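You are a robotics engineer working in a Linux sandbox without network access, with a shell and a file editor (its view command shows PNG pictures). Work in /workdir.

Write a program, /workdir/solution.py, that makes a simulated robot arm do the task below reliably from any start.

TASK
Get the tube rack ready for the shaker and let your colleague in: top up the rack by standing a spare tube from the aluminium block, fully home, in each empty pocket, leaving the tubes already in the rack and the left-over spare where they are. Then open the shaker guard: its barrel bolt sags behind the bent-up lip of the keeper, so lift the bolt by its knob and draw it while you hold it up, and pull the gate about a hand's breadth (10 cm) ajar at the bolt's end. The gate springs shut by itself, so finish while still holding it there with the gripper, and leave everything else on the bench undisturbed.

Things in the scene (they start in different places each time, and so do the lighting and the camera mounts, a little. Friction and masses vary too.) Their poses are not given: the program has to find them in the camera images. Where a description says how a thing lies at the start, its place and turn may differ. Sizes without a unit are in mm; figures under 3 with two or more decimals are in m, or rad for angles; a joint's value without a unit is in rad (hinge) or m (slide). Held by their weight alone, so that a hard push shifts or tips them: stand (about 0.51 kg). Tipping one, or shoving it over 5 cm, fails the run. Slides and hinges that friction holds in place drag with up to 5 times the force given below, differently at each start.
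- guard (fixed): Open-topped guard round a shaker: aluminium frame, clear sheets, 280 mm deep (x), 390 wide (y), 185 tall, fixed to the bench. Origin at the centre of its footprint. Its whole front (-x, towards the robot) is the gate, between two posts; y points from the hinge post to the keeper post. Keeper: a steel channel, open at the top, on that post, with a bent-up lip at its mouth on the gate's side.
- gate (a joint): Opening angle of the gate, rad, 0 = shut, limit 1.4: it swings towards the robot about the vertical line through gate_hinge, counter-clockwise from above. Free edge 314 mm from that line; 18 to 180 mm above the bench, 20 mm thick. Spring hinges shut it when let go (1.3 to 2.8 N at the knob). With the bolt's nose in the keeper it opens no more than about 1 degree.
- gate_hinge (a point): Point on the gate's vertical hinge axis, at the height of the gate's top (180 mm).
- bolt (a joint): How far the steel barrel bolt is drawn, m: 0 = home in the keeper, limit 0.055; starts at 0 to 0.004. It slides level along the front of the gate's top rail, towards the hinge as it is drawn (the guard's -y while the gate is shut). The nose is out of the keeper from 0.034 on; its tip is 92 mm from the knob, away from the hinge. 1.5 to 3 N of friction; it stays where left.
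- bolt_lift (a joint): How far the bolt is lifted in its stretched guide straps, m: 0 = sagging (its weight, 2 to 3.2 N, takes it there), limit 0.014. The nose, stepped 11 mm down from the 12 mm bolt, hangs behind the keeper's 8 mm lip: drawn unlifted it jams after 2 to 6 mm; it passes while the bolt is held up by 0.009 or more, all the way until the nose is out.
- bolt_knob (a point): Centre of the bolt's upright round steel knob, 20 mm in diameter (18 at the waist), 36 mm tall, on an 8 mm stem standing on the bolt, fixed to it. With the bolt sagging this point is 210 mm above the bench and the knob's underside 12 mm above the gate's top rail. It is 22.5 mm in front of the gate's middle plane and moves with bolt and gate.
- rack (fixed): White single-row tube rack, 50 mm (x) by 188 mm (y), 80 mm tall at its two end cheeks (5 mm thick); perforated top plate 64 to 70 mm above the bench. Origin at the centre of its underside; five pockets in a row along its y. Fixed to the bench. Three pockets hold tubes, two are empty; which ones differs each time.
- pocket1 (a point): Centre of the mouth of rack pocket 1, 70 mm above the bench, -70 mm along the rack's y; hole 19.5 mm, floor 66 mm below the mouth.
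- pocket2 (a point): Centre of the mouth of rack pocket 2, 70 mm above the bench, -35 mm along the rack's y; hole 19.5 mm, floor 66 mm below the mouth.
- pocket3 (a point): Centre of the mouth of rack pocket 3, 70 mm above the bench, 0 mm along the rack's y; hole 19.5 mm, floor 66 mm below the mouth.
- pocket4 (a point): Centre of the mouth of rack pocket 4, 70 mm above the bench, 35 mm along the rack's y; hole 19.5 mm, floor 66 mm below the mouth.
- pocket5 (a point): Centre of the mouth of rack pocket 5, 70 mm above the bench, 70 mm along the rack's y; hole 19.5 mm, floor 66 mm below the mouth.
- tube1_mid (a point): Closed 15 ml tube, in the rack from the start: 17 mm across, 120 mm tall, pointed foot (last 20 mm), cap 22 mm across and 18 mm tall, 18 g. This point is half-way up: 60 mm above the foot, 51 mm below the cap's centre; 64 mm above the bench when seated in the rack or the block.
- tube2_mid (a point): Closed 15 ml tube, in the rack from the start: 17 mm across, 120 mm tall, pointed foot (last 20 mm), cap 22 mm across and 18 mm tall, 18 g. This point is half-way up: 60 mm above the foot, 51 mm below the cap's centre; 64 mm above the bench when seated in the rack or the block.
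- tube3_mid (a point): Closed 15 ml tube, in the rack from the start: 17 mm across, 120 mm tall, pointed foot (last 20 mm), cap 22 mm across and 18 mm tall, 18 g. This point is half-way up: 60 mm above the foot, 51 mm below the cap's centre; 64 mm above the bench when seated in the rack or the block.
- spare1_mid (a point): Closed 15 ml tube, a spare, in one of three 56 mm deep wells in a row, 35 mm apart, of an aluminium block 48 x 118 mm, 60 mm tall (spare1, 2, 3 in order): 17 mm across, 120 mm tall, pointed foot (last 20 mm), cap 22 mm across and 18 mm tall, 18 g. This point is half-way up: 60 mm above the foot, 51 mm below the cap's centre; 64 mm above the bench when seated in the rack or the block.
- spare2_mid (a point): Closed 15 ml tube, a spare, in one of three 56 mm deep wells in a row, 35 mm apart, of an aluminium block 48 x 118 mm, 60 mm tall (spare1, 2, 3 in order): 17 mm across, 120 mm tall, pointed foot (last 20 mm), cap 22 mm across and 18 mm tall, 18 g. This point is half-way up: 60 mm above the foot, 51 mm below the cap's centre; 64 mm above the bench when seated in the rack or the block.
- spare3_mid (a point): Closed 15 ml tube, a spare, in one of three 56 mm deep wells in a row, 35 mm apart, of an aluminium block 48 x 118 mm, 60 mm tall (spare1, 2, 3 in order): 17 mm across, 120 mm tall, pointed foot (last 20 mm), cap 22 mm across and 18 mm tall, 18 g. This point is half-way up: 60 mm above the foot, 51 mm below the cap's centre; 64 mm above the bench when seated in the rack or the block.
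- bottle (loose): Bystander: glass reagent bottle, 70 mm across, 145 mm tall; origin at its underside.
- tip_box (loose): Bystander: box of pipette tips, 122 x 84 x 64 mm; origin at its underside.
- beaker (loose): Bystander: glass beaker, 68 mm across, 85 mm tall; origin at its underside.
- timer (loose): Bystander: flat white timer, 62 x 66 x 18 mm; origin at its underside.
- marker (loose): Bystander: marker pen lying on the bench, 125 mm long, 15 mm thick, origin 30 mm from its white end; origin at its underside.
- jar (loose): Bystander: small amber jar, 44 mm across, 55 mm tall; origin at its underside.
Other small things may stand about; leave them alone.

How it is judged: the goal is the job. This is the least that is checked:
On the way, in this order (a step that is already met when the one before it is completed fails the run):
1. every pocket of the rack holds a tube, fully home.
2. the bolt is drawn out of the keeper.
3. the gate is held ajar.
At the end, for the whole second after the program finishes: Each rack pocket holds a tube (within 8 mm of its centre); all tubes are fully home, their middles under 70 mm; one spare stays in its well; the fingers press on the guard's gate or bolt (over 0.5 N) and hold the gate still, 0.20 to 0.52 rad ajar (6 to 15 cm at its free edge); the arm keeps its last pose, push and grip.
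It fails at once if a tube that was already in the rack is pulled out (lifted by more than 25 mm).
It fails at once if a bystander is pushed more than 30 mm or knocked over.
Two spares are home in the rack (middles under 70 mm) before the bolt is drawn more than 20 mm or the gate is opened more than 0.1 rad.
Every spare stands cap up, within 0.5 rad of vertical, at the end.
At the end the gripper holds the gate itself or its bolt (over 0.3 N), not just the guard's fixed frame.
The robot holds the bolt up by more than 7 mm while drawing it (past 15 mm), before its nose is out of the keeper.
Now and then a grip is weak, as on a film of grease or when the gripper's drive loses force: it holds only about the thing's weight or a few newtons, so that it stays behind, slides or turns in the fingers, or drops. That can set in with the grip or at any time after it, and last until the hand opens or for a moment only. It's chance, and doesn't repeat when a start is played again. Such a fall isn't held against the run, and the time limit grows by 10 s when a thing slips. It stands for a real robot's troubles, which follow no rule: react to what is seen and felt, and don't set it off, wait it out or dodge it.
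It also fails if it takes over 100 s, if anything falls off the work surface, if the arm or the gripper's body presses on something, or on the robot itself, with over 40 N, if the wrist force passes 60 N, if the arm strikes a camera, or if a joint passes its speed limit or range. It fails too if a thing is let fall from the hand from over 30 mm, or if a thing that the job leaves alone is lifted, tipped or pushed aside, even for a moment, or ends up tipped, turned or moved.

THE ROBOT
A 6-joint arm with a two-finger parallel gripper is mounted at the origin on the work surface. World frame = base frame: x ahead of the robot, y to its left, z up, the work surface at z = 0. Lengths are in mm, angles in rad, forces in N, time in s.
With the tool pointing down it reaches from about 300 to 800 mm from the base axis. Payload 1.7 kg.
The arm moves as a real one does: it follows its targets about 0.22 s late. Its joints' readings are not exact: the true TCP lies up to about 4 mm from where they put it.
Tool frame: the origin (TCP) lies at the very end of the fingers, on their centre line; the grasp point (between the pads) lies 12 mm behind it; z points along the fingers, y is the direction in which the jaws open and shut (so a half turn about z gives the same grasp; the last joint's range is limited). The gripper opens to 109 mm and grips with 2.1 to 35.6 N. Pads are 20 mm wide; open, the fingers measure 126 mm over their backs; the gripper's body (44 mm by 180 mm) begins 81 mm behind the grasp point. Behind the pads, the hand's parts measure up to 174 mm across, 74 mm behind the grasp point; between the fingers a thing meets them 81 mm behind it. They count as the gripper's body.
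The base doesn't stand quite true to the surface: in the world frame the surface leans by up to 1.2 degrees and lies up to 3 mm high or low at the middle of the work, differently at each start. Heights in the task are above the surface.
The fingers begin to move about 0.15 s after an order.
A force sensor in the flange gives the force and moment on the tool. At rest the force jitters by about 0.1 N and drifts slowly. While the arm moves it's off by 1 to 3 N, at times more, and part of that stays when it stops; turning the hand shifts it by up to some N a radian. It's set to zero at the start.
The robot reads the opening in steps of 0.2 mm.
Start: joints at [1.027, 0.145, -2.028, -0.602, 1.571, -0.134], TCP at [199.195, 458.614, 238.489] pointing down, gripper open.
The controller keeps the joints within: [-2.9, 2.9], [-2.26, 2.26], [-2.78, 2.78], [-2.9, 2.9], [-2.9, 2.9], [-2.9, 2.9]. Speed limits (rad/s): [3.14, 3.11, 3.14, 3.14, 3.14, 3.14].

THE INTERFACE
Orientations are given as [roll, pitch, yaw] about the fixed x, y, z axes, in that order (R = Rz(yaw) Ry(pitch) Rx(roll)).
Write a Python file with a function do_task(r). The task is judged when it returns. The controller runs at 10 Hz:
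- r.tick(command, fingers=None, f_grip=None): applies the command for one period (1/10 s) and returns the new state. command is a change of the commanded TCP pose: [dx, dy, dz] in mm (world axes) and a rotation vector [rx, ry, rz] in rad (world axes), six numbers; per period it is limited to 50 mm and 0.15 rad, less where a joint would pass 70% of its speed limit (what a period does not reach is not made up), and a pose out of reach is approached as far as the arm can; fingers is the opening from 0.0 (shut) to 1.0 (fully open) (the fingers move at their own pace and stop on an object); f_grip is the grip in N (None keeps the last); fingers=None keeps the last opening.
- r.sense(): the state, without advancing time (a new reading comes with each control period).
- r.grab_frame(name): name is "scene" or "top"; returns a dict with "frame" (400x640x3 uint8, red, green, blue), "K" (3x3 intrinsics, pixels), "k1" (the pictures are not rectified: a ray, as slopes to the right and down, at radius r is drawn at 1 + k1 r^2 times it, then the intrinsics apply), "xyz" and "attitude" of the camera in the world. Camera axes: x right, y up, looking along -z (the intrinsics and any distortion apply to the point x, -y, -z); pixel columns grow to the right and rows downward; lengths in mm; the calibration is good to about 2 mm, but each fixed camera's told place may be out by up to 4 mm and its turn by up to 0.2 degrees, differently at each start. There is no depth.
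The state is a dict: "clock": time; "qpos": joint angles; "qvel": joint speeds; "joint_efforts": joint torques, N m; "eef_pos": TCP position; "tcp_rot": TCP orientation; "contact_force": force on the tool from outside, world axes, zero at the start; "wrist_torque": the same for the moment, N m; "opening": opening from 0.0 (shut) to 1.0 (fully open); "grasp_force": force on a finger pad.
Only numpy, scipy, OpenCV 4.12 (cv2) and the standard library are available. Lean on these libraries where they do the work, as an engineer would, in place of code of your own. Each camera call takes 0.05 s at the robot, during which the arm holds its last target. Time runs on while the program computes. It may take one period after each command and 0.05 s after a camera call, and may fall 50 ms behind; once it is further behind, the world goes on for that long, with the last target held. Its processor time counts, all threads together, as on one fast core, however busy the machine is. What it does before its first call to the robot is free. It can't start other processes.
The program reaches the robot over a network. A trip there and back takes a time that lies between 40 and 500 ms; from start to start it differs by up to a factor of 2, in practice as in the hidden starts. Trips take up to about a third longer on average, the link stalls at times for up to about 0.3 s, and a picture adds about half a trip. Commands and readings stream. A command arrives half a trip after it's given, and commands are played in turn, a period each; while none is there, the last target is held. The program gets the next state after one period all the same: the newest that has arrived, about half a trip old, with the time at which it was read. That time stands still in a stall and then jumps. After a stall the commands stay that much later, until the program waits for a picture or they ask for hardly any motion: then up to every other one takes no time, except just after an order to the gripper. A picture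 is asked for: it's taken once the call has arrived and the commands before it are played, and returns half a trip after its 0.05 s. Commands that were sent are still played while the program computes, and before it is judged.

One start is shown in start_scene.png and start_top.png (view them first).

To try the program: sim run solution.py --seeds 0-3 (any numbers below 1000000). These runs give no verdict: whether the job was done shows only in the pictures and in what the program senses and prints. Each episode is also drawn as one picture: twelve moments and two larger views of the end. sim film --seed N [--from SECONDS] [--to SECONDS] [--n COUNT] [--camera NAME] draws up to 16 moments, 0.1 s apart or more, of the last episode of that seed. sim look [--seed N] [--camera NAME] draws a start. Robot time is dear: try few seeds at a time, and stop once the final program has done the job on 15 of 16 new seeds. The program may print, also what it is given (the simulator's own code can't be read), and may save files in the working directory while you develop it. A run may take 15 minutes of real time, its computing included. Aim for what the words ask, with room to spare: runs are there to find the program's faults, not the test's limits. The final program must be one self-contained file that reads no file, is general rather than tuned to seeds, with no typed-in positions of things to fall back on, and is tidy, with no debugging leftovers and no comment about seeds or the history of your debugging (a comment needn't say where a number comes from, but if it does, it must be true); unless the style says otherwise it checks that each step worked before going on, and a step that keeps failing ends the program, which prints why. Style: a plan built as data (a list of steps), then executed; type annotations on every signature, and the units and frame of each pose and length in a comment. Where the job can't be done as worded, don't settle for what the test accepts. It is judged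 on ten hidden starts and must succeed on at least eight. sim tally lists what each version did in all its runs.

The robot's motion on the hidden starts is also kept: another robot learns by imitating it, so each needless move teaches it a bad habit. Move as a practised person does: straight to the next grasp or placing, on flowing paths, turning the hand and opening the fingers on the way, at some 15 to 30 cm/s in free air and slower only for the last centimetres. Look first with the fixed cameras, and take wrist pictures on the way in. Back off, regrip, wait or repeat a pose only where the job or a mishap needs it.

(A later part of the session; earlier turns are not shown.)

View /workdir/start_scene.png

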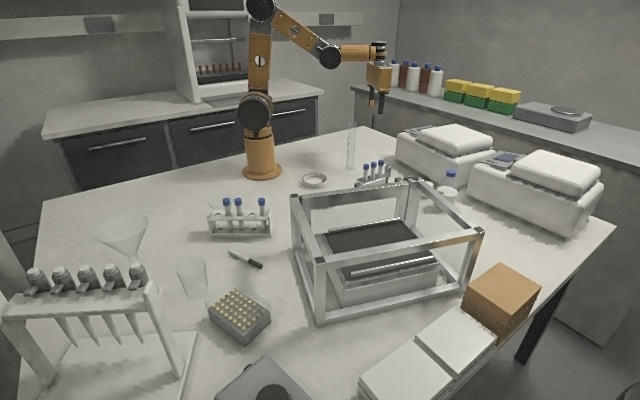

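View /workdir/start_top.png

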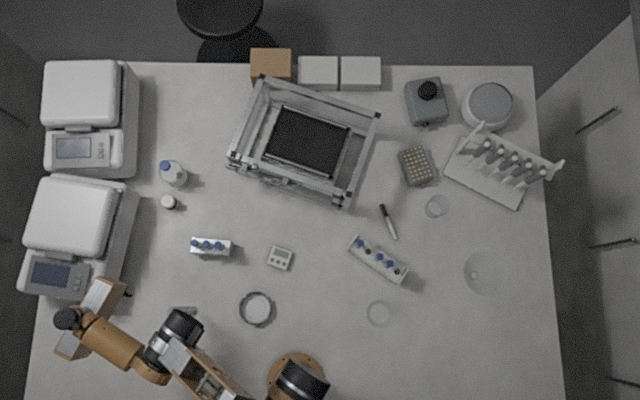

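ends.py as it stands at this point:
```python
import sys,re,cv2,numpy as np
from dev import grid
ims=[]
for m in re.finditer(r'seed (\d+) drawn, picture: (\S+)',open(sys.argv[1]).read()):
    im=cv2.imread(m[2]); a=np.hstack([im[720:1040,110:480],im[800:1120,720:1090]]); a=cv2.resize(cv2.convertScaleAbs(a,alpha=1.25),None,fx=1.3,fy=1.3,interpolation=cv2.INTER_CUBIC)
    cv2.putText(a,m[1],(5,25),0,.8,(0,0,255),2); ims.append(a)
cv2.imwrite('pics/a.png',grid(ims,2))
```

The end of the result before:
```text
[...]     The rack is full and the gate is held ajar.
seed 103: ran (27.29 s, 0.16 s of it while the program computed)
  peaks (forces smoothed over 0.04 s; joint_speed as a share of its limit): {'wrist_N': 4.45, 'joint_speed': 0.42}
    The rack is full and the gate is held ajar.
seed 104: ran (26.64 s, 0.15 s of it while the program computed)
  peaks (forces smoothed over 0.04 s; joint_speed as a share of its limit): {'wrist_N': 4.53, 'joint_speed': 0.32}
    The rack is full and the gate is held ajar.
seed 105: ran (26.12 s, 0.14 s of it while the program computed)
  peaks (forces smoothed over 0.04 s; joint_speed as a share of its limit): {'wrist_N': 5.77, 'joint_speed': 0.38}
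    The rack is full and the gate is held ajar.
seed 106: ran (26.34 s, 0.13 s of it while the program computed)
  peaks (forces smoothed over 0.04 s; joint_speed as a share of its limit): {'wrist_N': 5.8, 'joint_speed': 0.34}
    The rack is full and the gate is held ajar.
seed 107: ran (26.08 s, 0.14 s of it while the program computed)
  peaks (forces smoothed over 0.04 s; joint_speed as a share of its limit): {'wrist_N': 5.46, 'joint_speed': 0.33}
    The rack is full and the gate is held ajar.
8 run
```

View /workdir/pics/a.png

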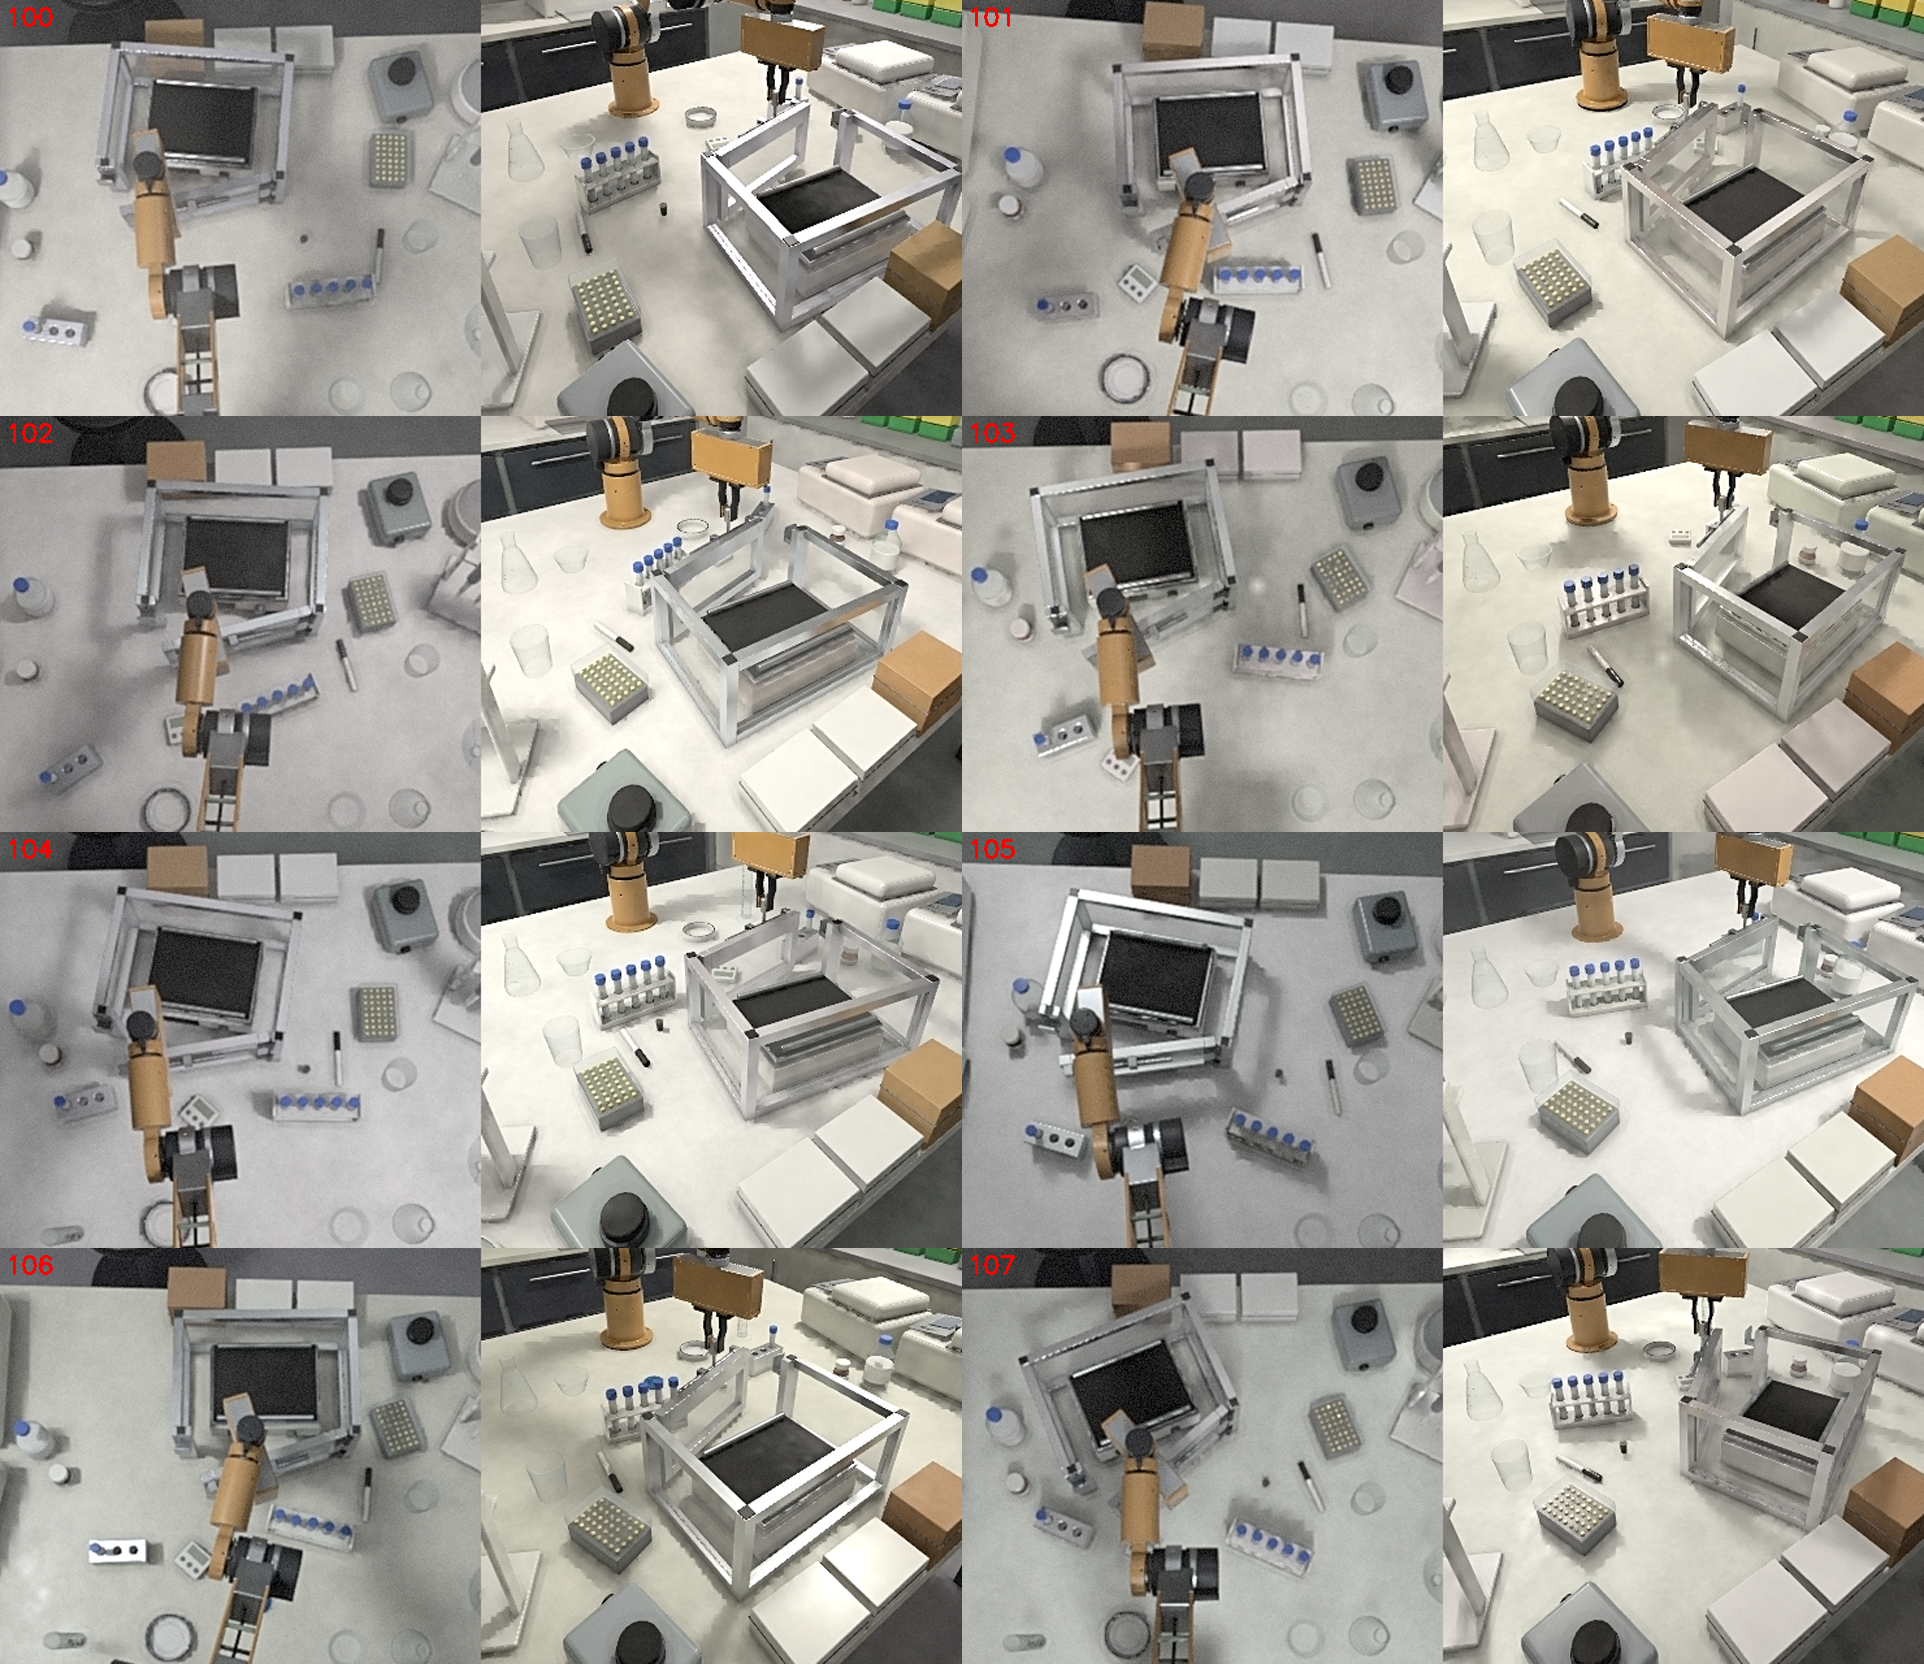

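```bash
cd /workdir && md5sum solution.py && sim run solution.py --seeds 108-115 > f2.log; grep -v -e 'drawn,' -e printed f2.log; python3 ends.py f2.log; sim tally | tail -5
```

```text
78c6ffb6bc04b077d904b198e23c0a78  solution.py
seed 108: ran (26.03 s, 0.15 s of it while the program computed)
  peaks (forces smoothed over 0.04 s; joint_speed as a share of its limit): {'wrist_N': 5.29, 'joint_speed': 0.4}
    The rack is full and the gate is held ajar.
seed 109: ran (28.02 s, 0.14 s of it while the program computed)
  peaks (forces smoothed over 0.04 s; joint_speed as a share of its limit): {'wrist_N': 4.31, 'joint_speed': 0.3}
    The rack is full and the gate is held ajar.
seed 110: ran (26.42 s, 0.14 s of it while the program computed)
  peaks (forces smoothed over 0.04 s; joint_speed as a share of its limit): {'wrist_N': 8.35, 'joint_speed': 0.41}
    The rack is full and the gate is held ajar.
seed 111: ran (26.29 s, 0.17 s of it while the program computed)
  peaks (forces smoothed over 0.04 s; joint_speed as a share of its limit): {'wrist_N': 7.82, 'joint_speed': 0.37}
    The rack is full and the gate is held ajar.
seed 112: ran (27.31 s, 0.15 s of it while the program computed)
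  peaks (forces smoothed over 0.04 s; joint_speed as a share of its limit): {'wrist_N': 4.75, 'joint_speed': 0.37}
    The rack is full and the gate is held ajar.
seed 113: ran (28.62 s, 0.14 s of it while the program computed)
  peaks (forces smoothed over 0.04 s; joint_speed as a share of its limit): {'wrist_N': 4.87, 'joint_speed': 0.33}
    The rack is full and the gate is held ajar.
seed 114: ran (24.6 s, 0.14 s of it while the program computed)
  peaks (forces smoothed over 0.04 s; joint_speed as a share of its limit): {'wrist_N': 7.29, 'joint_speed': 0.33}
    The rack is full and the gate is held ajar.
seed 115: ran (26.57 s, 0.14 s of it while the program computed)
  peaks (forces smoothed over 0.04 s; joint_speed as a share of its limit): {'wrist_N': 3.83, 'joint_speed': 0.36}
    The rack is full and the gate is held ajar.
8 run
version 17, tinj.py: 1 runs, on seeds 51; peak wrist force 29 N, highest fall 1 mm, largest shift of a thing to be left alone 1 mm
version 18, tinj.py: 1 runs, on seeds 52; peak wrist force 27 N, highest fall 2 mm, largest shift of a thing to be left alone 0 mm
version 19, tinj.py: 1 runs, on seeds 53; peak wrist force 42 N, highest fall 3 mm, largest shift of a thing to be left alone 0 mm
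version 20, tinj.py: 1 runs, on seeds 52; peak wrist force 25 N, highest fall 2 mm, largest shift of a thing to be left alone 0 mm
version 21, solution.py as it stands: 16 runs, on seeds 100-115; peak wrist force 8 N, highest fall 4 mm, largest shift of a thing to be left alone 0 mm
```

View /workdir/pics/a.png

```bash
cd /workdir && sim tally; cat solution.py
```

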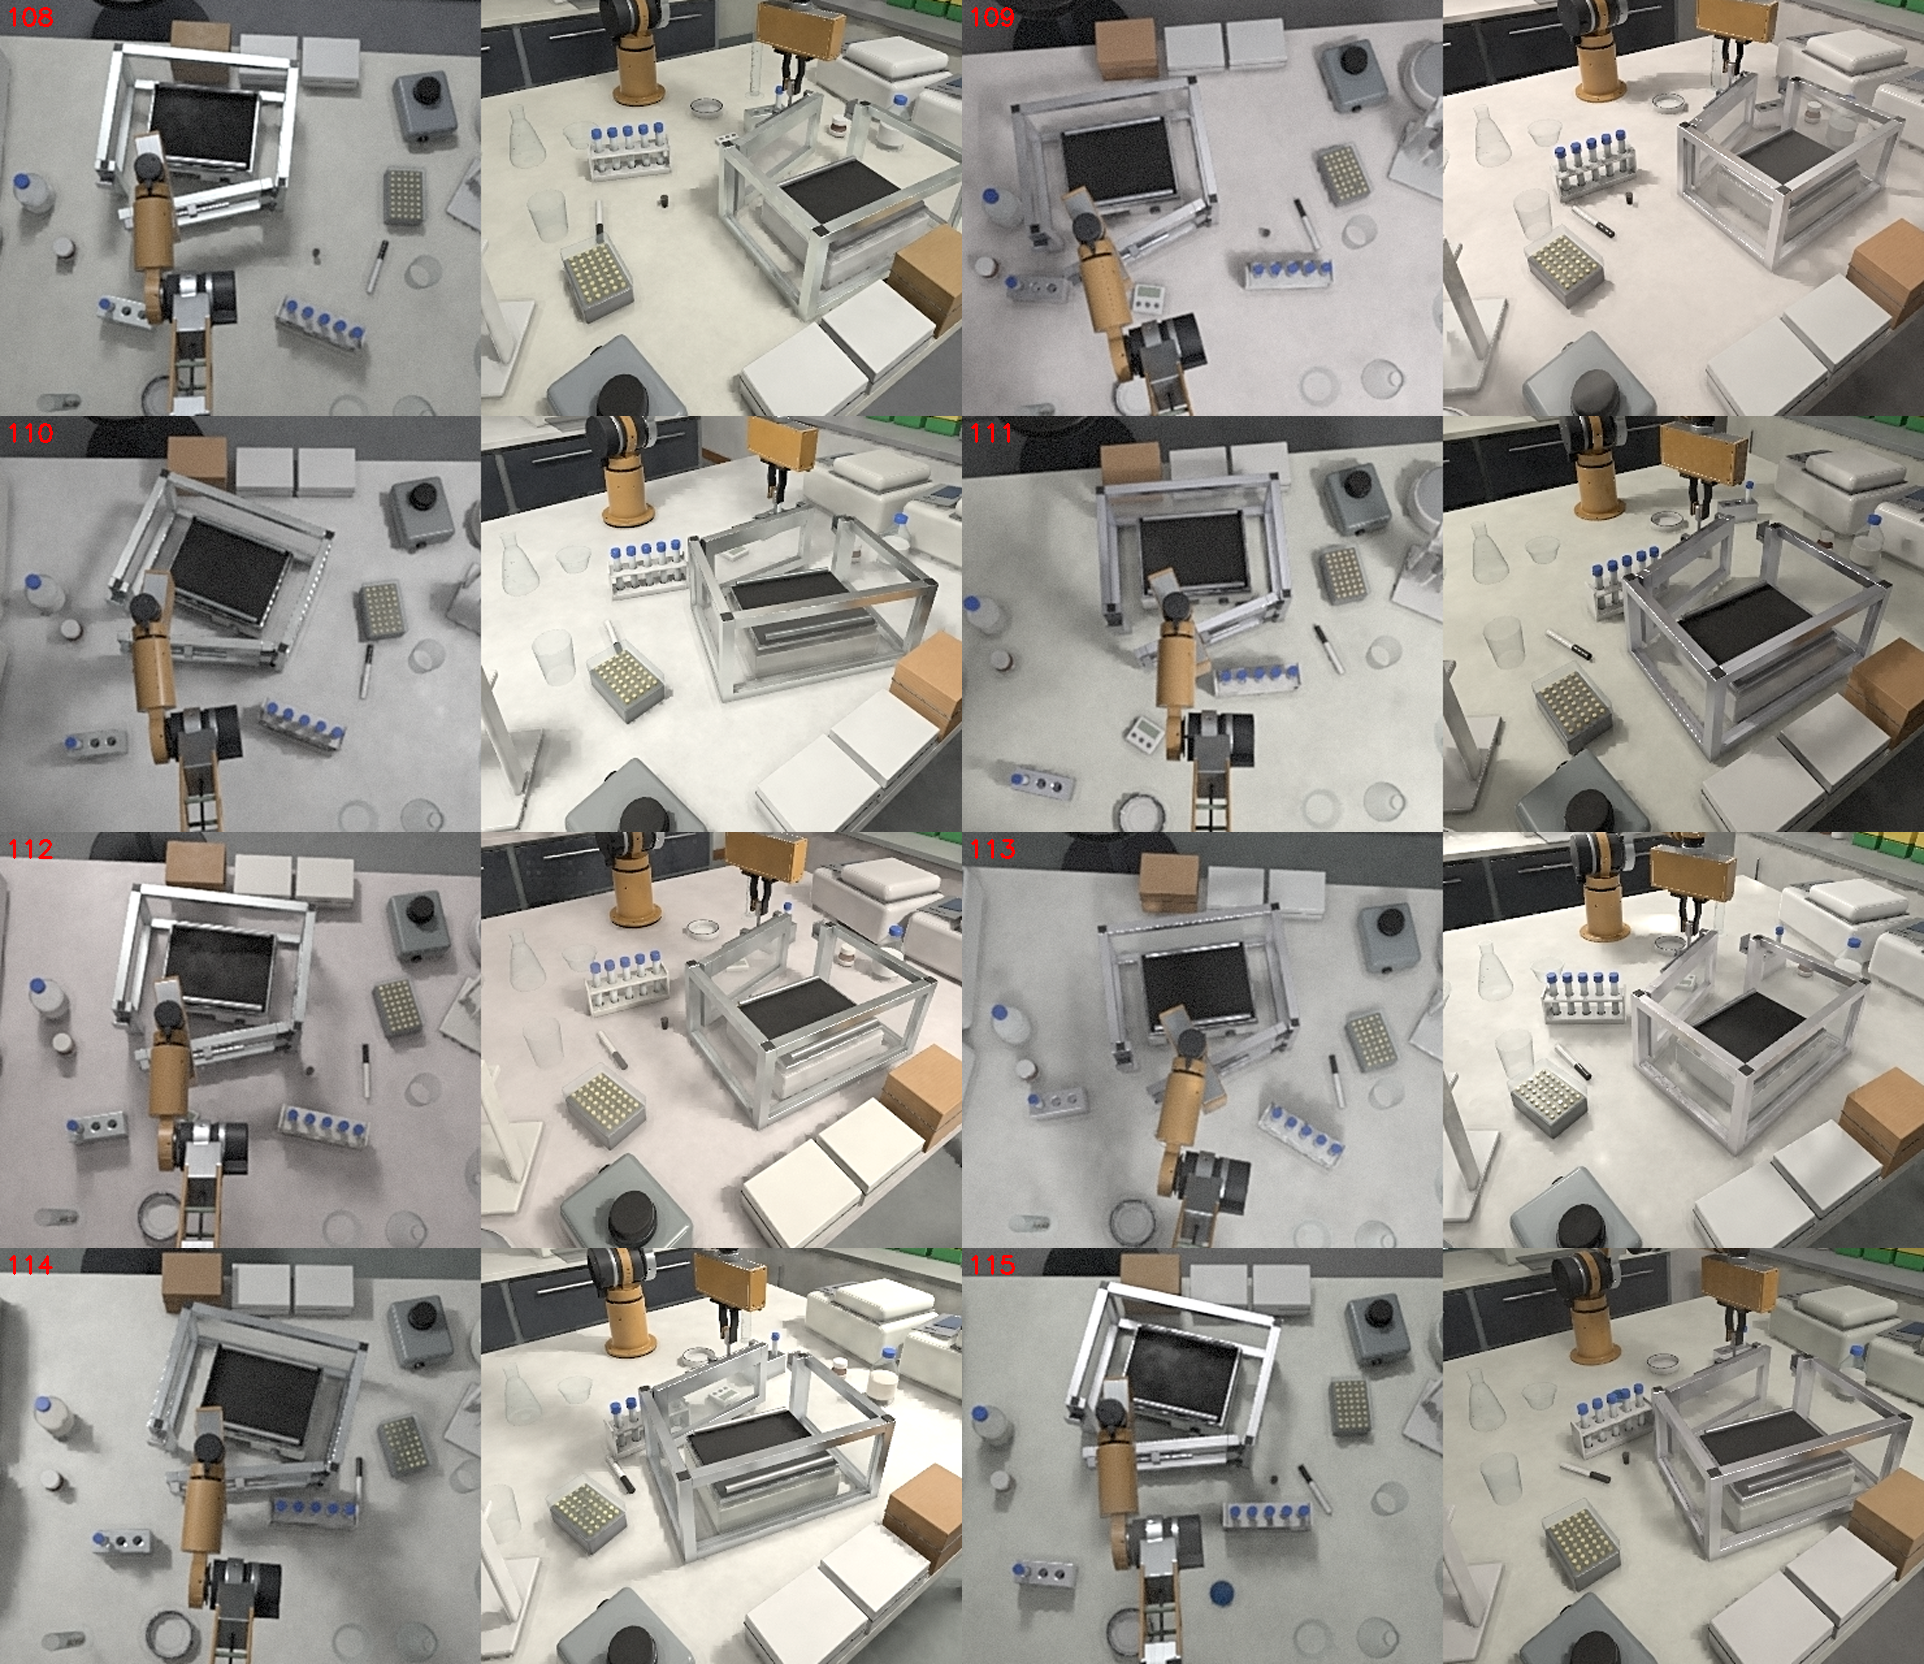

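```text
versions 1-9: 66 runs
version 10, ex5.py: 2 runs, on seeds 11,43; peak wrist force 2 N, highest fall 2 mm, largest shift of a thing to be left alone 2 mm
version 11, tinj.py: 1 runs, on seeds 50; peak wrist force 0 N, highest fall 0 mm, largest shift of a thing to be left alone 0 mm
version 12, tinj.py: 1 runs, on seeds 51; peak wrist force 0 N, highest fall 0 mm, largest shift of a thing to be left alone 0 mm
version 13, tinj.py: 1 runs, on seeds 52; peak wrist force 0 N, highest fall 0 mm, largest shift of a thing to be left alone 0 mm
version 14, tinj.py: 1 runs, on seeds 53; peak wrist force 0 N, highest fall 0 mm, largest shift of a thing to be left alone 0 mm
version 15, tinj.py: 1 runs, on seeds 50; peak wrist force 35 N, highest fall 0 mm, largest shift of a thing to be left alone 0 mm
version 16, tinj.py: 1 runs, on seeds 51; peak wrist force 28 N, highest fall 6 mm, largest shift of a thing to be left alone 1 mm
version 17, tinj.py: 1 runs, on seeds 51; peak wrist force 29 N, highest fall 1 mm, largest shift of a thing to be left alone 1 mm
version 18, tinj.py: 1 runs, on seeds 52; peak wrist force 27 N, highest fall 2 mm, largest shift of a thing to be left alone 0 mm
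version 19, tinj.py: 1 runs, on seeds 53; peak wrist force 42 N, highest fall 3 mm, largest shift of a thing to be left alone 0 mm
version 20, tinj.py: 1 runs, on seeds 52; peak wrist force 25 N, highest fall 2 mm, largest shift of a thing to be left alone 0 mm
version 21, solution.py as it stands: 16 runs, on seeds 100-115; peak wrist force 8 N, highest fall 4 mm, largest shift of a thing to be left alone 0 mm
"""Top up the tube rack from the block of spares, then unbolt the guard and hold its gate ajar.

Lengths are in mm, angles in rad, forces in N and times in s. The world frame is the
robot's base frame. A thing's own frame has its origin on the bench, z along the bench's
normal and, for the rack and the block, y along the row.

The two fixed cameras are tied to the arm by sighting the hand itself: once at the start
and again whenever the arm rests for its fingers.
"""
from __future__ import annotations

import itertools
from dataclasses import dataclass
from typing import Any, Callable, NoReturn

import cv2
import numpy as np
from scipy import ndimage, optimize
from scipy.spatial.transform import Rotation

Array = np.ndarray
State = dict[str, Any]
Shot = dict[str, Any]

# Tubes, rack and block: mm, each in the thing's own frame.
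PITCH = 35.0                      # between pockets, and between wells
POCKETS = (-2, -1, 0, 1, 2)       # in pitches from the middle
WELLS = (-1, 0, 1)
TUBE_WIDTH = 17.0
TUBE_TOP = 124.0                  # of a seated tube
FOOT_Z = 4.0                      # of a seated tube
CAP_Z = 115.0                     # centre of a seated tube's cap
CAP_RADIUS = 11.0
CAP_HEIGHT = 18.0
MOUTH_Z = 70.0                    # of a pocket
HOLE_RADIUS = 9.75
RACK_HALF_WIDTH = 25.0

# Guard: mm, guard frame.
GUARD_HALF = np.array([140.0, 195.0])
GUARD_TOP = 185.0
POSTS = np.array([[130.0, 185.0, GUARD_TOP], [130.0, -185.0, GUARD_TOP],        # at the back
                  [-130.0, -183.0, GUARD_TOP], [-130.0, 175.0, GUARD_TOP]])     # hinge, keeper
POST_CAP_HALF = 8.5               # dark square on top of each post
PLATFORM = np.array([0.0, 0.0, 90.0])       # centre of the shaker's black platform
PLATFORM_HALF = np.array([78.0, 112.0])
KNOB = np.array([-153.0, 95.0, 210.0])      # centre, bolt as it starts
KNOB_WIDTH = 20.0
KNOB_TOP = 228.0
HINGE = np.array([-144.0, -163.0, 0.0])
GUARD_BOXES = np.array([[[-140, -195, 0], [140, 195, GUARD_TOP]],       # frame (two corners)
                        [[-152, -172, 0], [-140, -135, 180]],           # hinges
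                        [[-168, -45, 0], [-140, 195, 188]],             # bolt, straps, keeper
                        [[-163, 83, 0], [-143, 107, KNOB_TOP]]])        # knob

# Hand: mm, tool frame, heights counted back from the TCP.
FULL_OPENING = 109.0
PAD_HALF_WIDTH = 10.0
PAD_LEVER = 220.0                 # from the force sensor to the fingertips
BODY_HALF = np.array([22.0, 90.0])
BODY_BOTTOM = 93.0
ORANGE_HALF = np.array([21.0, 88.0])        # the body's orange sides, as the cameras see them
ORANGE_SPAN = (96.5, 179.5)
DISC_HEIGHT = 262.0               # dark disc on top of the wrist
DISC_RADIUS = 21.6

# Arm.
PERIOD = 0.1                      # s
TRAVEL_SPEED = 280.0              # mm/s
ACCELERATION = 800.0              # mm/s^2
TURN_RATE = 1.2                   # rad/s
LAST_JOINT_RANGE = 2.75           # rad, short of the controller's limit
BASE_JOINT_ERROR = 0.004          # rad that the arm stands further round than it reads
ELBOW = np.array([-290.0, 505.0])       # mm outward and up from the TCP at the block or rack
ELBOW_LEAD = 0.0085               # rad that carry the elbow through its friction as a lift starts
LEAD_DECAY = 0.8                  # per period

# Handling.
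OPEN_WIDTH = 40.0                 # mm between the pads, to pass over a cap or the knob
MAX_SKEW = 0.25                   # rad that the jaws may stand off square to a row
TUBE_GRIP = 6.0                   # N
KNOB_GRIP = 18.0                  # N
KNOB_HOLD = np.array([KNOB[0] - 1.0, KNOB[1], 200.0])   # TCP, mm, guard frame; the gate yields outward
KNOB_GAPS = (KNOB_WIDTH - 1.5, KNOB_WIDTH + 7.0)        # mm between pads that hold the knob
BOLT_LIFT = 11.7                  # mm, between the 9 needed and the stop at 14
BOLT_DRAW = 47.0                  # mm, between the 34 needed and the stop at 55
GATE_ANGLE = 0.32                 # rad: 100 mm at the free edge
TRIES = 5                         # per step

UP = np.array([0.0, 0.0, 1.0])
SQUARE = np.array([[1, 1], [1, -1], [-1, -1], [-1, 1]])
BODIES = ("guard", "rack", "block")
CAMERAS = ("top", "scene")


class StepFailed(Exception):
    """A step did not work and may be tried again; the message says why."""


class JobFailed(Exception):
    """The job cannot go on; the message says why."""


# ---------------------------------------------------------------- geometry

def turn(yaw: float) -> Array:
    """Rotation matrix for `yaw` rad about z."""
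    c, s = np.cos(yaw), np.sin(yaw)
    return np.array([[c, -s, 0.0], [s, c, 0.0], [0.0, 0.0, 1.0]])


def unit(v: Array) -> Array:
    return v / np.linalg.norm(v, axis=-1, keepdims=True)


def circle(radius: float) -> Array:
    """Points of a level circle about the origin, in the unit of `radius`."""
    a = np.linspace(0, 2 * np.pi, 24, endpoint=False)
    return radius * np.c_[np.cos(a), np.sin(a), 0 * a]


def rectangle(centre: Array, half: Array | float, yaw: float) -> Array:
    """Corners of a level rectangle (mm, rad; in the frame of `centre`)."""
    return centre + np.c_[half * SQUARE, np.zeros(4)] @ turn(yaw).T


def slot(index: float, z: float) -> Array:
    """Point at height z over pocket or well `index`; mm, rack or block frame."""
    return np.array([0.0, PITCH * index, z])


def placed(pose: Array, points: Array) -> Array:
    """Points of a thing (mm, own frame) in the world frame; pose is x, y (mm), yaw (rad)."""
    return points @ turn(pose[2]).T + np.r_[pose[:2], 0.0]


# ---------------------------------------------------------------- cameras and outlines

@dataclass
class Camera:
    """Pinhole camera with radial distortion; points are in mm, world frame."""
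    intrinsics: Array
    k1: float
    centre: Array
    axes: Array                   # columns: image right, image down, forward

    @staticmethod
    def told(shot: Shot) -> Camera:
        """The camera as calibrated, turned to allow for the base joint's error."""
        axes = Rotation.from_euler("xyz", shot["attitude"]).as_matrix() * [1, -1, -1]
        back = turn(-BASE_JOINT_ERROR)
        return Camera(np.array(shot["K"]), shot["k1"], back @ shot["xyz"], back @ axes)

    def moved(self, error: Array) -> Camera:
        """This camera shifted by error[:3] (mm) and turned by error[3:] (rad), world axes."""
        return Camera(self.intrinsics, self.k1, self.centre + error[:3],
                      cv2.Rodrigues(error[3:])[0] @ self.axes)

    def project(self, points: Array) -> Array:
        q = (points - self.centre) @ self.axes
        x = q[..., :2] / q[..., 2:]
        x = x * (1 + self.k1 * (x * x).sum(-1, keepdims=True))
        return x * self.intrinsics.diagonal()[:2] + self.intrinsics[:2, 2]

    def on_level(self, pixels: Array, z: float) -> Array:
        """Where the pixels' rays meet the level plane at height z."""
        x = cv2.undistortPoints(np.array(pixels, float).reshape(-1, 1, 2), self.intrinsics,
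                                np.array([self.k1, 0.0, 0.0, 0.0]))[:, 0]
        rays = np.c_[x, np.ones(len(x))] @ self.axes.T
        return self.centre + rays * (z - self.centre[2]) / rays[:, 2:]


class Picture:
    """A frame split into the channels in which the landmarks stand out."""

    def __init__(self, shot: Shot) -> None:
        frame = shot["frame"].astype(np.float32)
        red, green, blue = cv2.split(frame)
        self.dark = -100 * np.log(cv2.cvtColor(frame, cv2.COLOR_RGB2GRAY) + 30)
        teal = np.maximum(green - red - 0.4 * (blue - green), 0)
        self.blue = blue - green - teal
        self.orange = red - blue


@dataclass
class Outline:
    """Pixels on a landmark's edge, with their outward normals in the image."""
    pixels: Array
    normals: Array

    @staticmethod
    def of(camera: Camera, points: Array, tangents: Array, inside: Array) -> Outline:
        """From edge points, their directions and a point within (mm, world frame)."""
        pixels = camera.project(points)
        normals = unit(camera.project(points + tangents) - pixels) @ [[0, -1], [1, 0]]
        outward = np.sign(((pixels - camera.project(inside)) * normals).sum(-1, keepdims=True))
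        return Outline(pixels, normals * outward)

    def part(self, chosen: Array) -> Outline:
        return Outline(self.pixels[chosen], self.normals[chosen])

    def contrast(self, channel: Array, shifts: Array) -> Array:
        """Mean fall of `channel` across the outline, for each shift (pixels)."""
        at = self.pixels + shifts[:, None]
        inner, outer = (cv2.remap(channel, (at + side * self.normals).astype(np.float32), None,
                                  cv2.INTER_CUBIC, borderMode=cv2.BORDER_REPLICATE)
                        for side in (-1, 1))
        return (inner - outer).mean(-1)

    def match(self, channel: Array, reach: float, about: Array | float = 0.0) -> tuple[Array, float]:
        """The best-fitting shift (pixels, within `reach` of `about`) and its contrast."""
        best = about
        for grid in (shift_grid(reach, 0.5), shift_grid(0.4, 0.1)):
            scores = self.contrast(channel, best + grid)
            best = best + grid[scores.argmax()]
        return best, float(scores.max())


def shift_grid(reach: float, step: float) -> Array:
    line = np.arange(-reach, reach + step / 2, step)
    return np.stack(np.meshgrid(line, line), -1).reshape(-1, 2)


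def ring_outline(camera: Camera, centre: Array, radius: float) -> Outline:
    """A level circle (mm, world frame)."""
    return Outline.of(camera, centre + circle(radius), np.cross(UP, circle(1.0)), centre)


def sides_outline(camera: Camera, sides: list[tuple[Array, Array]], inside: Array) -> Outline:
    """Straight sides, given as pairs of ends (mm, world frame)."""
    runs = [np.linspace(a, b, round(np.linalg.norm(b - a) / 4) + 2)[1:-1] for a, b in sides]
    tangents = [np.tile(unit(b - a), (len(run), 1)) for (a, b), run in zip(sides, runs)]
    return Outline.of(camera, np.vstack(runs), np.vstack(tangents), inside)


def rectangle_outline(camera: Camera, centre: Array, half: Array | float, yaw: float) -> Outline:
    """A level rectangle (mm, rad; world frame)."""
    corners = rectangle(centre, half, yaw)
    return sides_outline(camera, [(corners[i - 1], corners[i]) for i in range(4)], centre)


def cap_outline(camera: Camera, centre: Array) -> Outline:
    """Silhouette of an upright tube's cap centred at `centre` (mm, world frame)."""
    rims = np.vstack([circle(CAP_RADIUS) + side * UP * CAP_HEIGHT / 2 for side in (-1, 1)])
    middle, normals = camera.project(centre), circle(1.0)[:, :2]
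    extent = ((camera.project(centre + rims) - middle) @ normals.T).max(0)
    return Outline(middle + normals * extent[:, None], normals)


def disc_outline(camera: Camera, centre: Array) -> Outline:
    """The part of the wrist disc's rim that is seen against the background (mm, world frame)."""
    spokes = circle(1.0)[:, :2]
    to_base, to_camera = unit(-centre[:2]), unit((camera.centre - centre)[:2])
    return ring_outline(camera, centre, DISC_RADIUS).part(
        (spokes @ to_base < 0.6) & (spokes @ to_camera < 0.2))


def hand_outline(camera: Camera, tcp: Array, axes: Array) -> Outline:
    """Border of the hand's orange sides that face the camera (mm, world frame)."""
    low, high = (tcp + np.c_[ORANGE_HALF * SQUARE, np.full(4, -h)] @ axes.T for h in ORANGE_SPAN)
    facing = [(low[i - 1] + low[i] - 2 * low.mean(0)) @ (camera.centre - low[i]) > 0
              for i in range(4)]
    sides = [(rim[i - 1], rim[i]) for i in range(4) if facing[i] for rim in (low, high)]
    sides += [(low[i], high[i]) for i in range(4) if facing[i] != facing[(i + 1) % 4]]
    return sides_outline(camera, sides, (low + high).mean(0) / 2)


# ---------------------------------------------------------------- finding things from above

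def spot_map(channel: Array) -> Array:
    """Response of `channel` to spots a few pixels across."""
    return cv2.GaussianBlur(channel, (0, 0), 1.5) - cv2.GaussianBlur(channel, (0, 0), 3.75)


def strongest(spots: Array, count: int) -> Array:
    """Pixels of the strongest peaks of a spot map, best first."""
    rows, cols = np.nonzero(spots == cv2.dilate(spots, np.ones((7, 7))))
    return np.c_[cols, rows][np.argsort(-spots[rows, cols])[:count]]


def find_caps(camera: Camera, picture: Picture) -> Array:
    """Centres of the bluest cap-sized spots, best first (mm, world frame, at cap height)."""
    guesses = camera.on_level(strongest(spot_map(picture.blue), 16), CAP_Z)
    shifts = [cap_outline(camera, guess).match(picture.blue, 1.0)[0] for guess in guesses]
    return camera.on_level(camera.project(guesses) + shifts, CAP_Z)


def find_rows(caps: Array) -> list[tuple[Array, Array]]:
    """Sets of three caps in line at the pitch, best first.

    Each is the first cap's pose (mm, mm, rad; world frame; y along the row)
    and the three caps' whole numbers of pitches from it.
    """
    near = np.linalg.norm(caps[:, None] - caps, axis=-1) < 4.3 * PITCH
    rows, used = [], set()
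    for trio in sorted(itertools.combinations(range(len(caps)), 3), key=max):
        if used & set(trio) or not near[np.ix_(trio, trio)].all():
            continue
        xy = caps[list(trio), :2]
        along = np.linalg.svd(xy - xy.mean(0))[2][0]
        along = along * np.sign(along[1])
        xy = xy[np.argsort(xy @ along)]
< truncated lines 316-768 >
...  here = self.survey.local(body, self.arm.point)
        if np.linalg.norm((here - target)[:2]) < 6:
            return []
        above = self.survey.world(body, np.r_[target[:2], max(height, here[2])])
        legs = [Leg(above, TRAVEL_SPEED, blend, yaw)]
        if height > here[2] + 1:
            self.arm.lead = ELBOW_LEAD
            rise = height - here[2]
            legs.insert(0, Leg(self.arm.point + rise * self.arm.up, TRAVEL_SPEED, 0.42 * rise))
        return legs

    def let_go(self) -> None:
        self.arm.order_fingers(OPEN_WIDTH, self.arm.grip)
        self.arm.await_release()
        self.holding = None

    def close_on(self, thing: str, grip: float, narrowest: float, widest: float) -> None:
        """Close the fingers, looking meanwhile; lets go again unless grip (N) and gap (mm) are right."""
        arm = self.arm
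        self.unloaded = arm.load(2)
        arm.order_fingers(0.0, grip)
        self.look()
        if not (arm.await_grip() and narrowest < arm.gap < widest):
            reason = f"the fingers closed to {arm.gap:.1f} mm with {arm.state['grasp_force']:.1f} N"
            if thing == "knob" and arm.gap < narrowest:     # a lost knob lags behind the hand
                self.drawn = max(self.drawn - 1.2 * PAD_HALF_WIDTH, 0.0)
            self.let_go()
            raise StepFailed(reason)
        self.holding = thing

    # Tubes

    def jaw_yaw(self, body: str, point: Array, previous: float) -> tuple[float, float]:
        """Tool yaw (rad) with the jaws across the row at `point` (mm, body frame).

        It is skewed a little if the last joint's range or the guard calls for it.
        Also gives the hand's clearance from the guard there, mm.
        """
        tcp = self.survey.world(body, point)
        low, high = self.arm.yaw_range(tcp)
        options = []
        for half_turns, skew in itertools.product((-1, 0), np.linspace(-MAX_SKEW, MAX_SKEW, 7)):
            yaw = self.survey.pose(body)[2] + np.pi / 2 + half_turns * np.pi + skew
            if low < yaw < high:
                gap = self.survey.clearance(tcp, yaw)
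                cost = 4 * abs(skew) + abs(yaw - previous) + 0.2 * max(15 - gap, 0)
                options.append((cost, yaw, gap))
        return min(options)[1:]

    def choose_transfers(self) -> list[Transfer]:
        """Pair the two spares nearest to the rack with its empty pockets, far pocket first."""
        def distance(body: str, index: int, other: str) -> float:
            there = self.survey.world(body, slot(index, 0.0))
            return np.linalg.norm(there[:2] - self.survey.pose(other)[:2])

        wells = sorted(WELLS, key=lambda k: distance("block", k, "rack"))
        pockets = sorted(set(POCKETS) - set(self.survey.filled),
                         key=lambda k: -distance("rack", k, "block"))
        transfers, yaw = [], self.arm.yaw
        for well, pocket in zip(wells, pockets):
            for hold in (UNDER_CAP, BY_CAP):
                pick_yaw, pick_gap = self.jaw_yaw("block", slot(well, hold.pick_z), yaw)
                place_yaw, place_gap = self.jaw_yaw("rack", slot(pocket, hold.release_z), pick_yaw)
                if min(pick_gap, place_gap) > 7:
                    break
            transfers.append(Transfer(well, pocket, hold, pick_yaw, place_yaw))
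            yaw = place_yaw
        return transfers

    def grip_spare(self, trip: Transfer) -> None:
        arm, survey, hold = self.arm, self.survey, trip.hold
        target = slot(trip.well, hold.pick_z)       # TCP, mm, block frame
        arm.width = OPEN_WIDTH
        legs = self.legs_over("block", target, trip.pick_yaw, TUBE_TOP + 60, 50.0)
        if legs or survey.local("block", arm.point)[2] > target[2] + 12:
            legs.append(Leg(survey.world("block", target + 12 * UP), 170.0))
        arm.move(legs + [Leg(survey.world("block", target), 70.0)])
        arm.arrive(4.0)
        self.close_on("tube", TUBE_GRIP, hold.width - 1.5, hold.width + 1.5)
        self.tube_offset = (survey.world("block", target) - arm.tcp) @ turn(arm.yaw)[:, 0]

    def lower_into_pocket(self, trip: Transfer) -> None:
        """Carry the held tube over and feed it in, yielding sideways to the pocket's wall."""
        arm, survey, hold = self.arm, self.survey, trip.hold
        hang = hold.pick_z - FOOT_Z       # mm from the TCP down to the tube's foot
        beside = -self.tube_offset * turn(trip.place_yaw - survey.pose("rack")[2])[:, 0]
        target = slot(trip.pocket, hold.release_z) + beside     # TCP, mm, rack frame
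        # The TCP's place (mm, world frame) when the foot is level with the pocket's mouth.
        mouth = survey.world("rack", slot(trip.pocket, MOUTH_Z + hang) + beside)
        legs = self.legs_over("rack", target, trip.place_yaw, TUBE_TOP + 28 + hang, 55.0)
        legs += [Leg(mouth + 15 * arm.up, 150.0), Leg(mouth - 16 * arm.up, 50.0),
                 Leg(survey.world("rack", target), 75.0)]
        aside, free = np.zeros(3), arm.load(3)      # mm yielded and N in free air, world axes

        def feel() -> None:
            nonlocal aside, free
            over, depth = np.linalg.norm((arm.tcp - mouth)[:2]) < 10, (mouth - arm.tcp)[2]
            if arm.gap < TUBE_WIDTH - 4 and not (over and depth > 10):
                self.lost_tube(trip)
            if not over or depth < -14:
                free = arm.load(3)
                return
            load = arm.load() - free
            if load[2] > 6 and depth < 45:      # deeper, it is the floor under a tube that slid down
                self.back_off(trip, mouth)
            push = np.linalg.norm(load[:2])
            if push > 0.5:
                aside = aside + unit(load * [1, 1, 0]) * min(0.2 * push, 0.5)

        for pose in timed_path(arm.point, arm.yaw, legs):
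            arm.tick(pose[:3] + aside, pose[3])
            feel()
        arm.arrive(6.0, feel)

    def lost_tube(self, trip: Transfer) -> NoReturn:
        """Give up the try if the tube can still be in its well, otherwise the job."""
        away = (self.survey.local("block", self.arm.tcp) - slot(trip.well, 0.0))[:2]
        if np.linalg.norm(away) > PITCH:
            raise JobFailed("a spare fell out of the fingers on its way to the rack")
        self.let_go()
        raise StepFailed("the spare stayed behind")

    def back_off(self, trip: Transfer, mouth: Array) -> NoReturn:
        """Lift a baulked tube clear of `mouth` (TCP, mm, world frame), let it hang plumb, and look."""
        arm = self.arm
        arm.move([Leg(mouth + 22 * arm.up, 120.0)])
        arm.arrive(3.0)
        if trip.hold is UNDER_CAP:
            arm.order_fingers(TUBE_WIDTH + 0.6, TUBE_GRIP)
        self.look()
        arm.order_fingers(0.0, TUBE_GRIP)
        arm.await_grip()
        raise StepFailed("the tube's foot met the rack")

    def stand_in_pocket(self, trip: Transfer) -> None:
        if self.holding != "tube":
            self.grip_spare(trip)
        self.lower_into_pocket(trip)
        self.arm.order_fingers(OPEN_WIDTH, TUBE_GRIP)
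        self.look(("top",))
        self.arm.await_release()
        self.holding = None

    def press_home(self, trip: Transfer) -> None:
        """Push a tube that stands proud down with the closed fingertips."""
        arm, target = self.arm, slot(trip.pocket, TUBE_TOP + 3)     # TCP, mm, rack frame
        if self.holding:
            self.let_go()
        arm.move(self.legs_over("rack", target, trip.place_yaw, KNOB_TOP + 40, 50.0)
                 + [Leg(self.survey.world("rack", target + 45 * UP), 150.0)])
        arm.order_fingers(0.0, TUBE_GRIP)
        arm.arrive(5.0)
        free = arm.load(2)

        def feel() -> None:
            if (arm.load() - free)[2] > 8:
                arm.move([Leg(arm.point + 30 * arm.up, 100.0)])
                raise JobFailed("a tube will not go home")

        arm.move([Leg(self.survey.world("rack", target), 15.0)], feel)
        arm.arrive(2.0, feel)

    def check_rack(self, trips: list[Transfer]) -> None:
        """Confirm the new tubes in the latest pictures; one hidden from view was felt to go in."""
        seen = [self.survey.pocket_state(self.pictures, trip.pocket, self.arm.tcp) for trip in trips]
        for trip, state in zip(trips, seen):
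            if state == "empty":
                raise JobFailed(f"pocket {POCKETS.index(trip.pocket) + 1} is still empty")
            if state == "proud":
                self.press_home(trip)

    # Bolt and gate

    def gate_angle(self) -> float:
        """How far (rad) the hand has turned from square to the shut gate."""
        return self.arm.yaw - self.survey.pose("guard")[2] - np.pi / 2

    def grip_knob(self) -> None:
        """Grip the knob of the shut gate, with the jaws across the bolt."""
        arm, survey = self.arm, self.survey
        target = KNOB_HOLD - [0.0, self.drawn, 0.0]     # TCP, mm, guard frame
        offset = np.abs(survey.local("guard", arm.point) - target)
        astride = (offset < [4.0, BOLT_DRAW + 10, 2 * BOLT_LIFT]).all()     # of the bolt's line
        arm.width = OPEN_WIDTH
        legs = [] if astride else self.legs_over(
            "guard", target, arm.yaw - self.gate_angle(), KNOB_TOP + 34, 28.0)
        arm.move(legs + [Leg(survey.world("guard", target), 100.0)])
        arm.arrive(3.0)
        self.close_on("knob", KNOB_GRIP, *KNOB_GAPS)

    def lost_knob(self, reason: str) -> NoReturn:
        """Stop drawing, work out where the knob was left, and let go."""
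        arm = self.arm
        arm.hold(lambda: arm.near(4.0), 0.6)
        last_felt = next(state for state in reversed(arm.states)
                         if state["opening"] * FULL_OPENING > KNOB_GAPS[0])
        lag = PAD_HALF_WIDTH * (0.5 if last_felt is arm.state else 1.5)     # mm behind the hand
        travel = KNOB[1] - self.survey.local("guard", last_felt["eef_pos"])[1]
        self.drawn = max(travel - lag, 0.0)
        self.let_go()
        raise StepFailed(reason)

    def feel_bolt(self) -> None:
        """Stop if the grip on the knob fails or the bolt resists more than friction can."""
        arm = self.arm
        if arm.gap < KNOB_GAPS[0] or not arm.firm():
            self.lost_knob("the grip on the knob gave way")
        if (arm.load() - self.unloaded) @ turn(self.survey.pose("guard")[2])[:, 1] > 20:
            self.lost_knob("the bolt jammed")

    def lift_bolt(self) -> float:
        """Lift the held bolt; gives the TCP height at which to draw it (mm, guard frame).

        A bolt left part drawn rests on the keeper's lip, and so meets its top stop early.
        """
        arm, survey = self.arm, self.survey
        start = survey.local("guard", arm.tcp)[2]
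        lifted = survey.local("guard", arm.point) + BOLT_LIFT * UP      # TCP, mm, guard frame

        def risen() -> float:
            return survey.local("guard", arm.tcp)[2] - start

        def at_stop() -> bool:
            return risen() > 3 and (self.unloaded - arm.load())[2] > 10

        arm.move([Leg(survey.world("guard", lifted), 20.0 if self.drawn else 50.0)], self.feel_bolt)
        if not arm.hold(lambda: risen() > 8.5 or at_stop(), 1.5, self.feel_bolt):
            self.lost_knob("the bolt did not lift")
        return start + risen() - 3.0 if at_stop() else lifted[2]

    def draw_bolt(self) -> None:
        arm, survey = self.arm, self.survey
        if self.holding != "knob":
            self.grip_knob()
        height = self.lift_bolt()     # this and the two TCP points below: mm, guard frame
        level = np.r_[survey.local("guard", arm.point)[:2], height]
        drawn = np.array([KNOB_HOLD[0], KNOB[1] - BOLT_DRAW, height])
        arm.move([Leg(survey.world("guard", point), 45.0) for point in (level, drawn)], self.feel_bolt)
        arm.arrive(10.0, self.feel_bolt)
        self.drawn = BOLT_DRAW

    def swing(self, angle: float, rise: float) -> list[Leg]:
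        """Legs round the hinge to a gate angle (rad), rising by `rise` mm on the way."""
        radius = self.survey.local("guard", self.arm.point) - HINGE     # mm, guard frame
        sweep = angle - self.gate_angle()
        return [Leg(self.survey.world("guard", HINGE + turn(share * sweep) @ radius + share * rise * UP),
                    80.0, 0.0, self.arm.yaw + share * sweep) for share in np.linspace(0, 1, 17)[1:]]

    def hold_gate_ajar(self) -> None:
        arm = self.arm
        rise = -3.0                   # mm: keeps the bolt clear of both ends of its lift
        if self.drawn < BOLT_DRAW:
            self.draw_bolt()
        elif self.holding != "knob":  # the spring has kept the knob against a finger
            self.close_on("knob", KNOB_GRIP, *KNOB_GAPS)
            rise = 3.0

        def feel() -> None:
            if arm.gap < KNOB_GAPS[0]:
                self.drawn -= PAD_HALF_WIDTH / 2
                reason = "the knob slipped out of the fingers"
            elif not arm.firm():
                arm.hold(lambda: arm.near(4.0), 0.6)
                reason = "the grip on the knob gave way"
            elif arm.gap > KNOB_GAPS[1]:
                self.drawn -= PAD_HALF_WIDTH
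                arm.move(self.swing(0.0, 0.0))
                arm.arrive(6.0)
                reason = "the bolt still holds the gate"
            else:
                return
            self.let_go()
            raise StepFailed(reason)

        arm.move(self.swing(GATE_ANGLE, rise), feel)
        arm.arrive(5.0, feel)
        arm.hold(arm.still, 1.5, feel)


# ---------------------------------------------------------------- the plan

@dataclass(frozen=True)
class Step:
    name: str
    action: Callable[..., Any]
    arguments: tuple[Any, ...] = ()


def survey_bench(robot: Any) -> Survey:
    return Survey({name: robot.grab_frame(name) for name in CAMERAS}, robot.sense())


def make_plan(job: Job) -> list[Step]:
    trips = job.choose_transfers()
    plan = []
    for trip in trips:
        plan += [Step("grip a spare", job.grip_spare, (trip,)),
                 Step("stand the spare in its pocket", job.stand_in_pocket, (trip,))]
    return plan + [Step("grip the bolt's knob", job.grip_knob),
                   Step("check the rack", job.check_rack, (trips,)),
                   Step("lift and draw the bolt", job.draw_bolt),
                   Step("pull the gate ajar and hold it", job.hold_gate_ajar)]


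def execute(step: Step) -> Any:
    """Run a step, again if it fails, up to TRIES times."""
    for _ in range(TRIES):
        try:
            return step.action(*step.arguments)
        except StepFailed as failure:
            print(f"{step.name}: {failure}")
    raise JobFailed(f"could not {step.name} in {TRIES} tries")


def do_task(r: Any) -> None:
    try:
        job = Job(r, execute(Step("survey the bench", survey_bench, (r,))))
        for step in make_plan(job):
            execute(step)
    except JobFailed as failure:
        print(f"Stopped: {failure}.")
    else:
        print("The rack is full and the gate is held ajar.")
```

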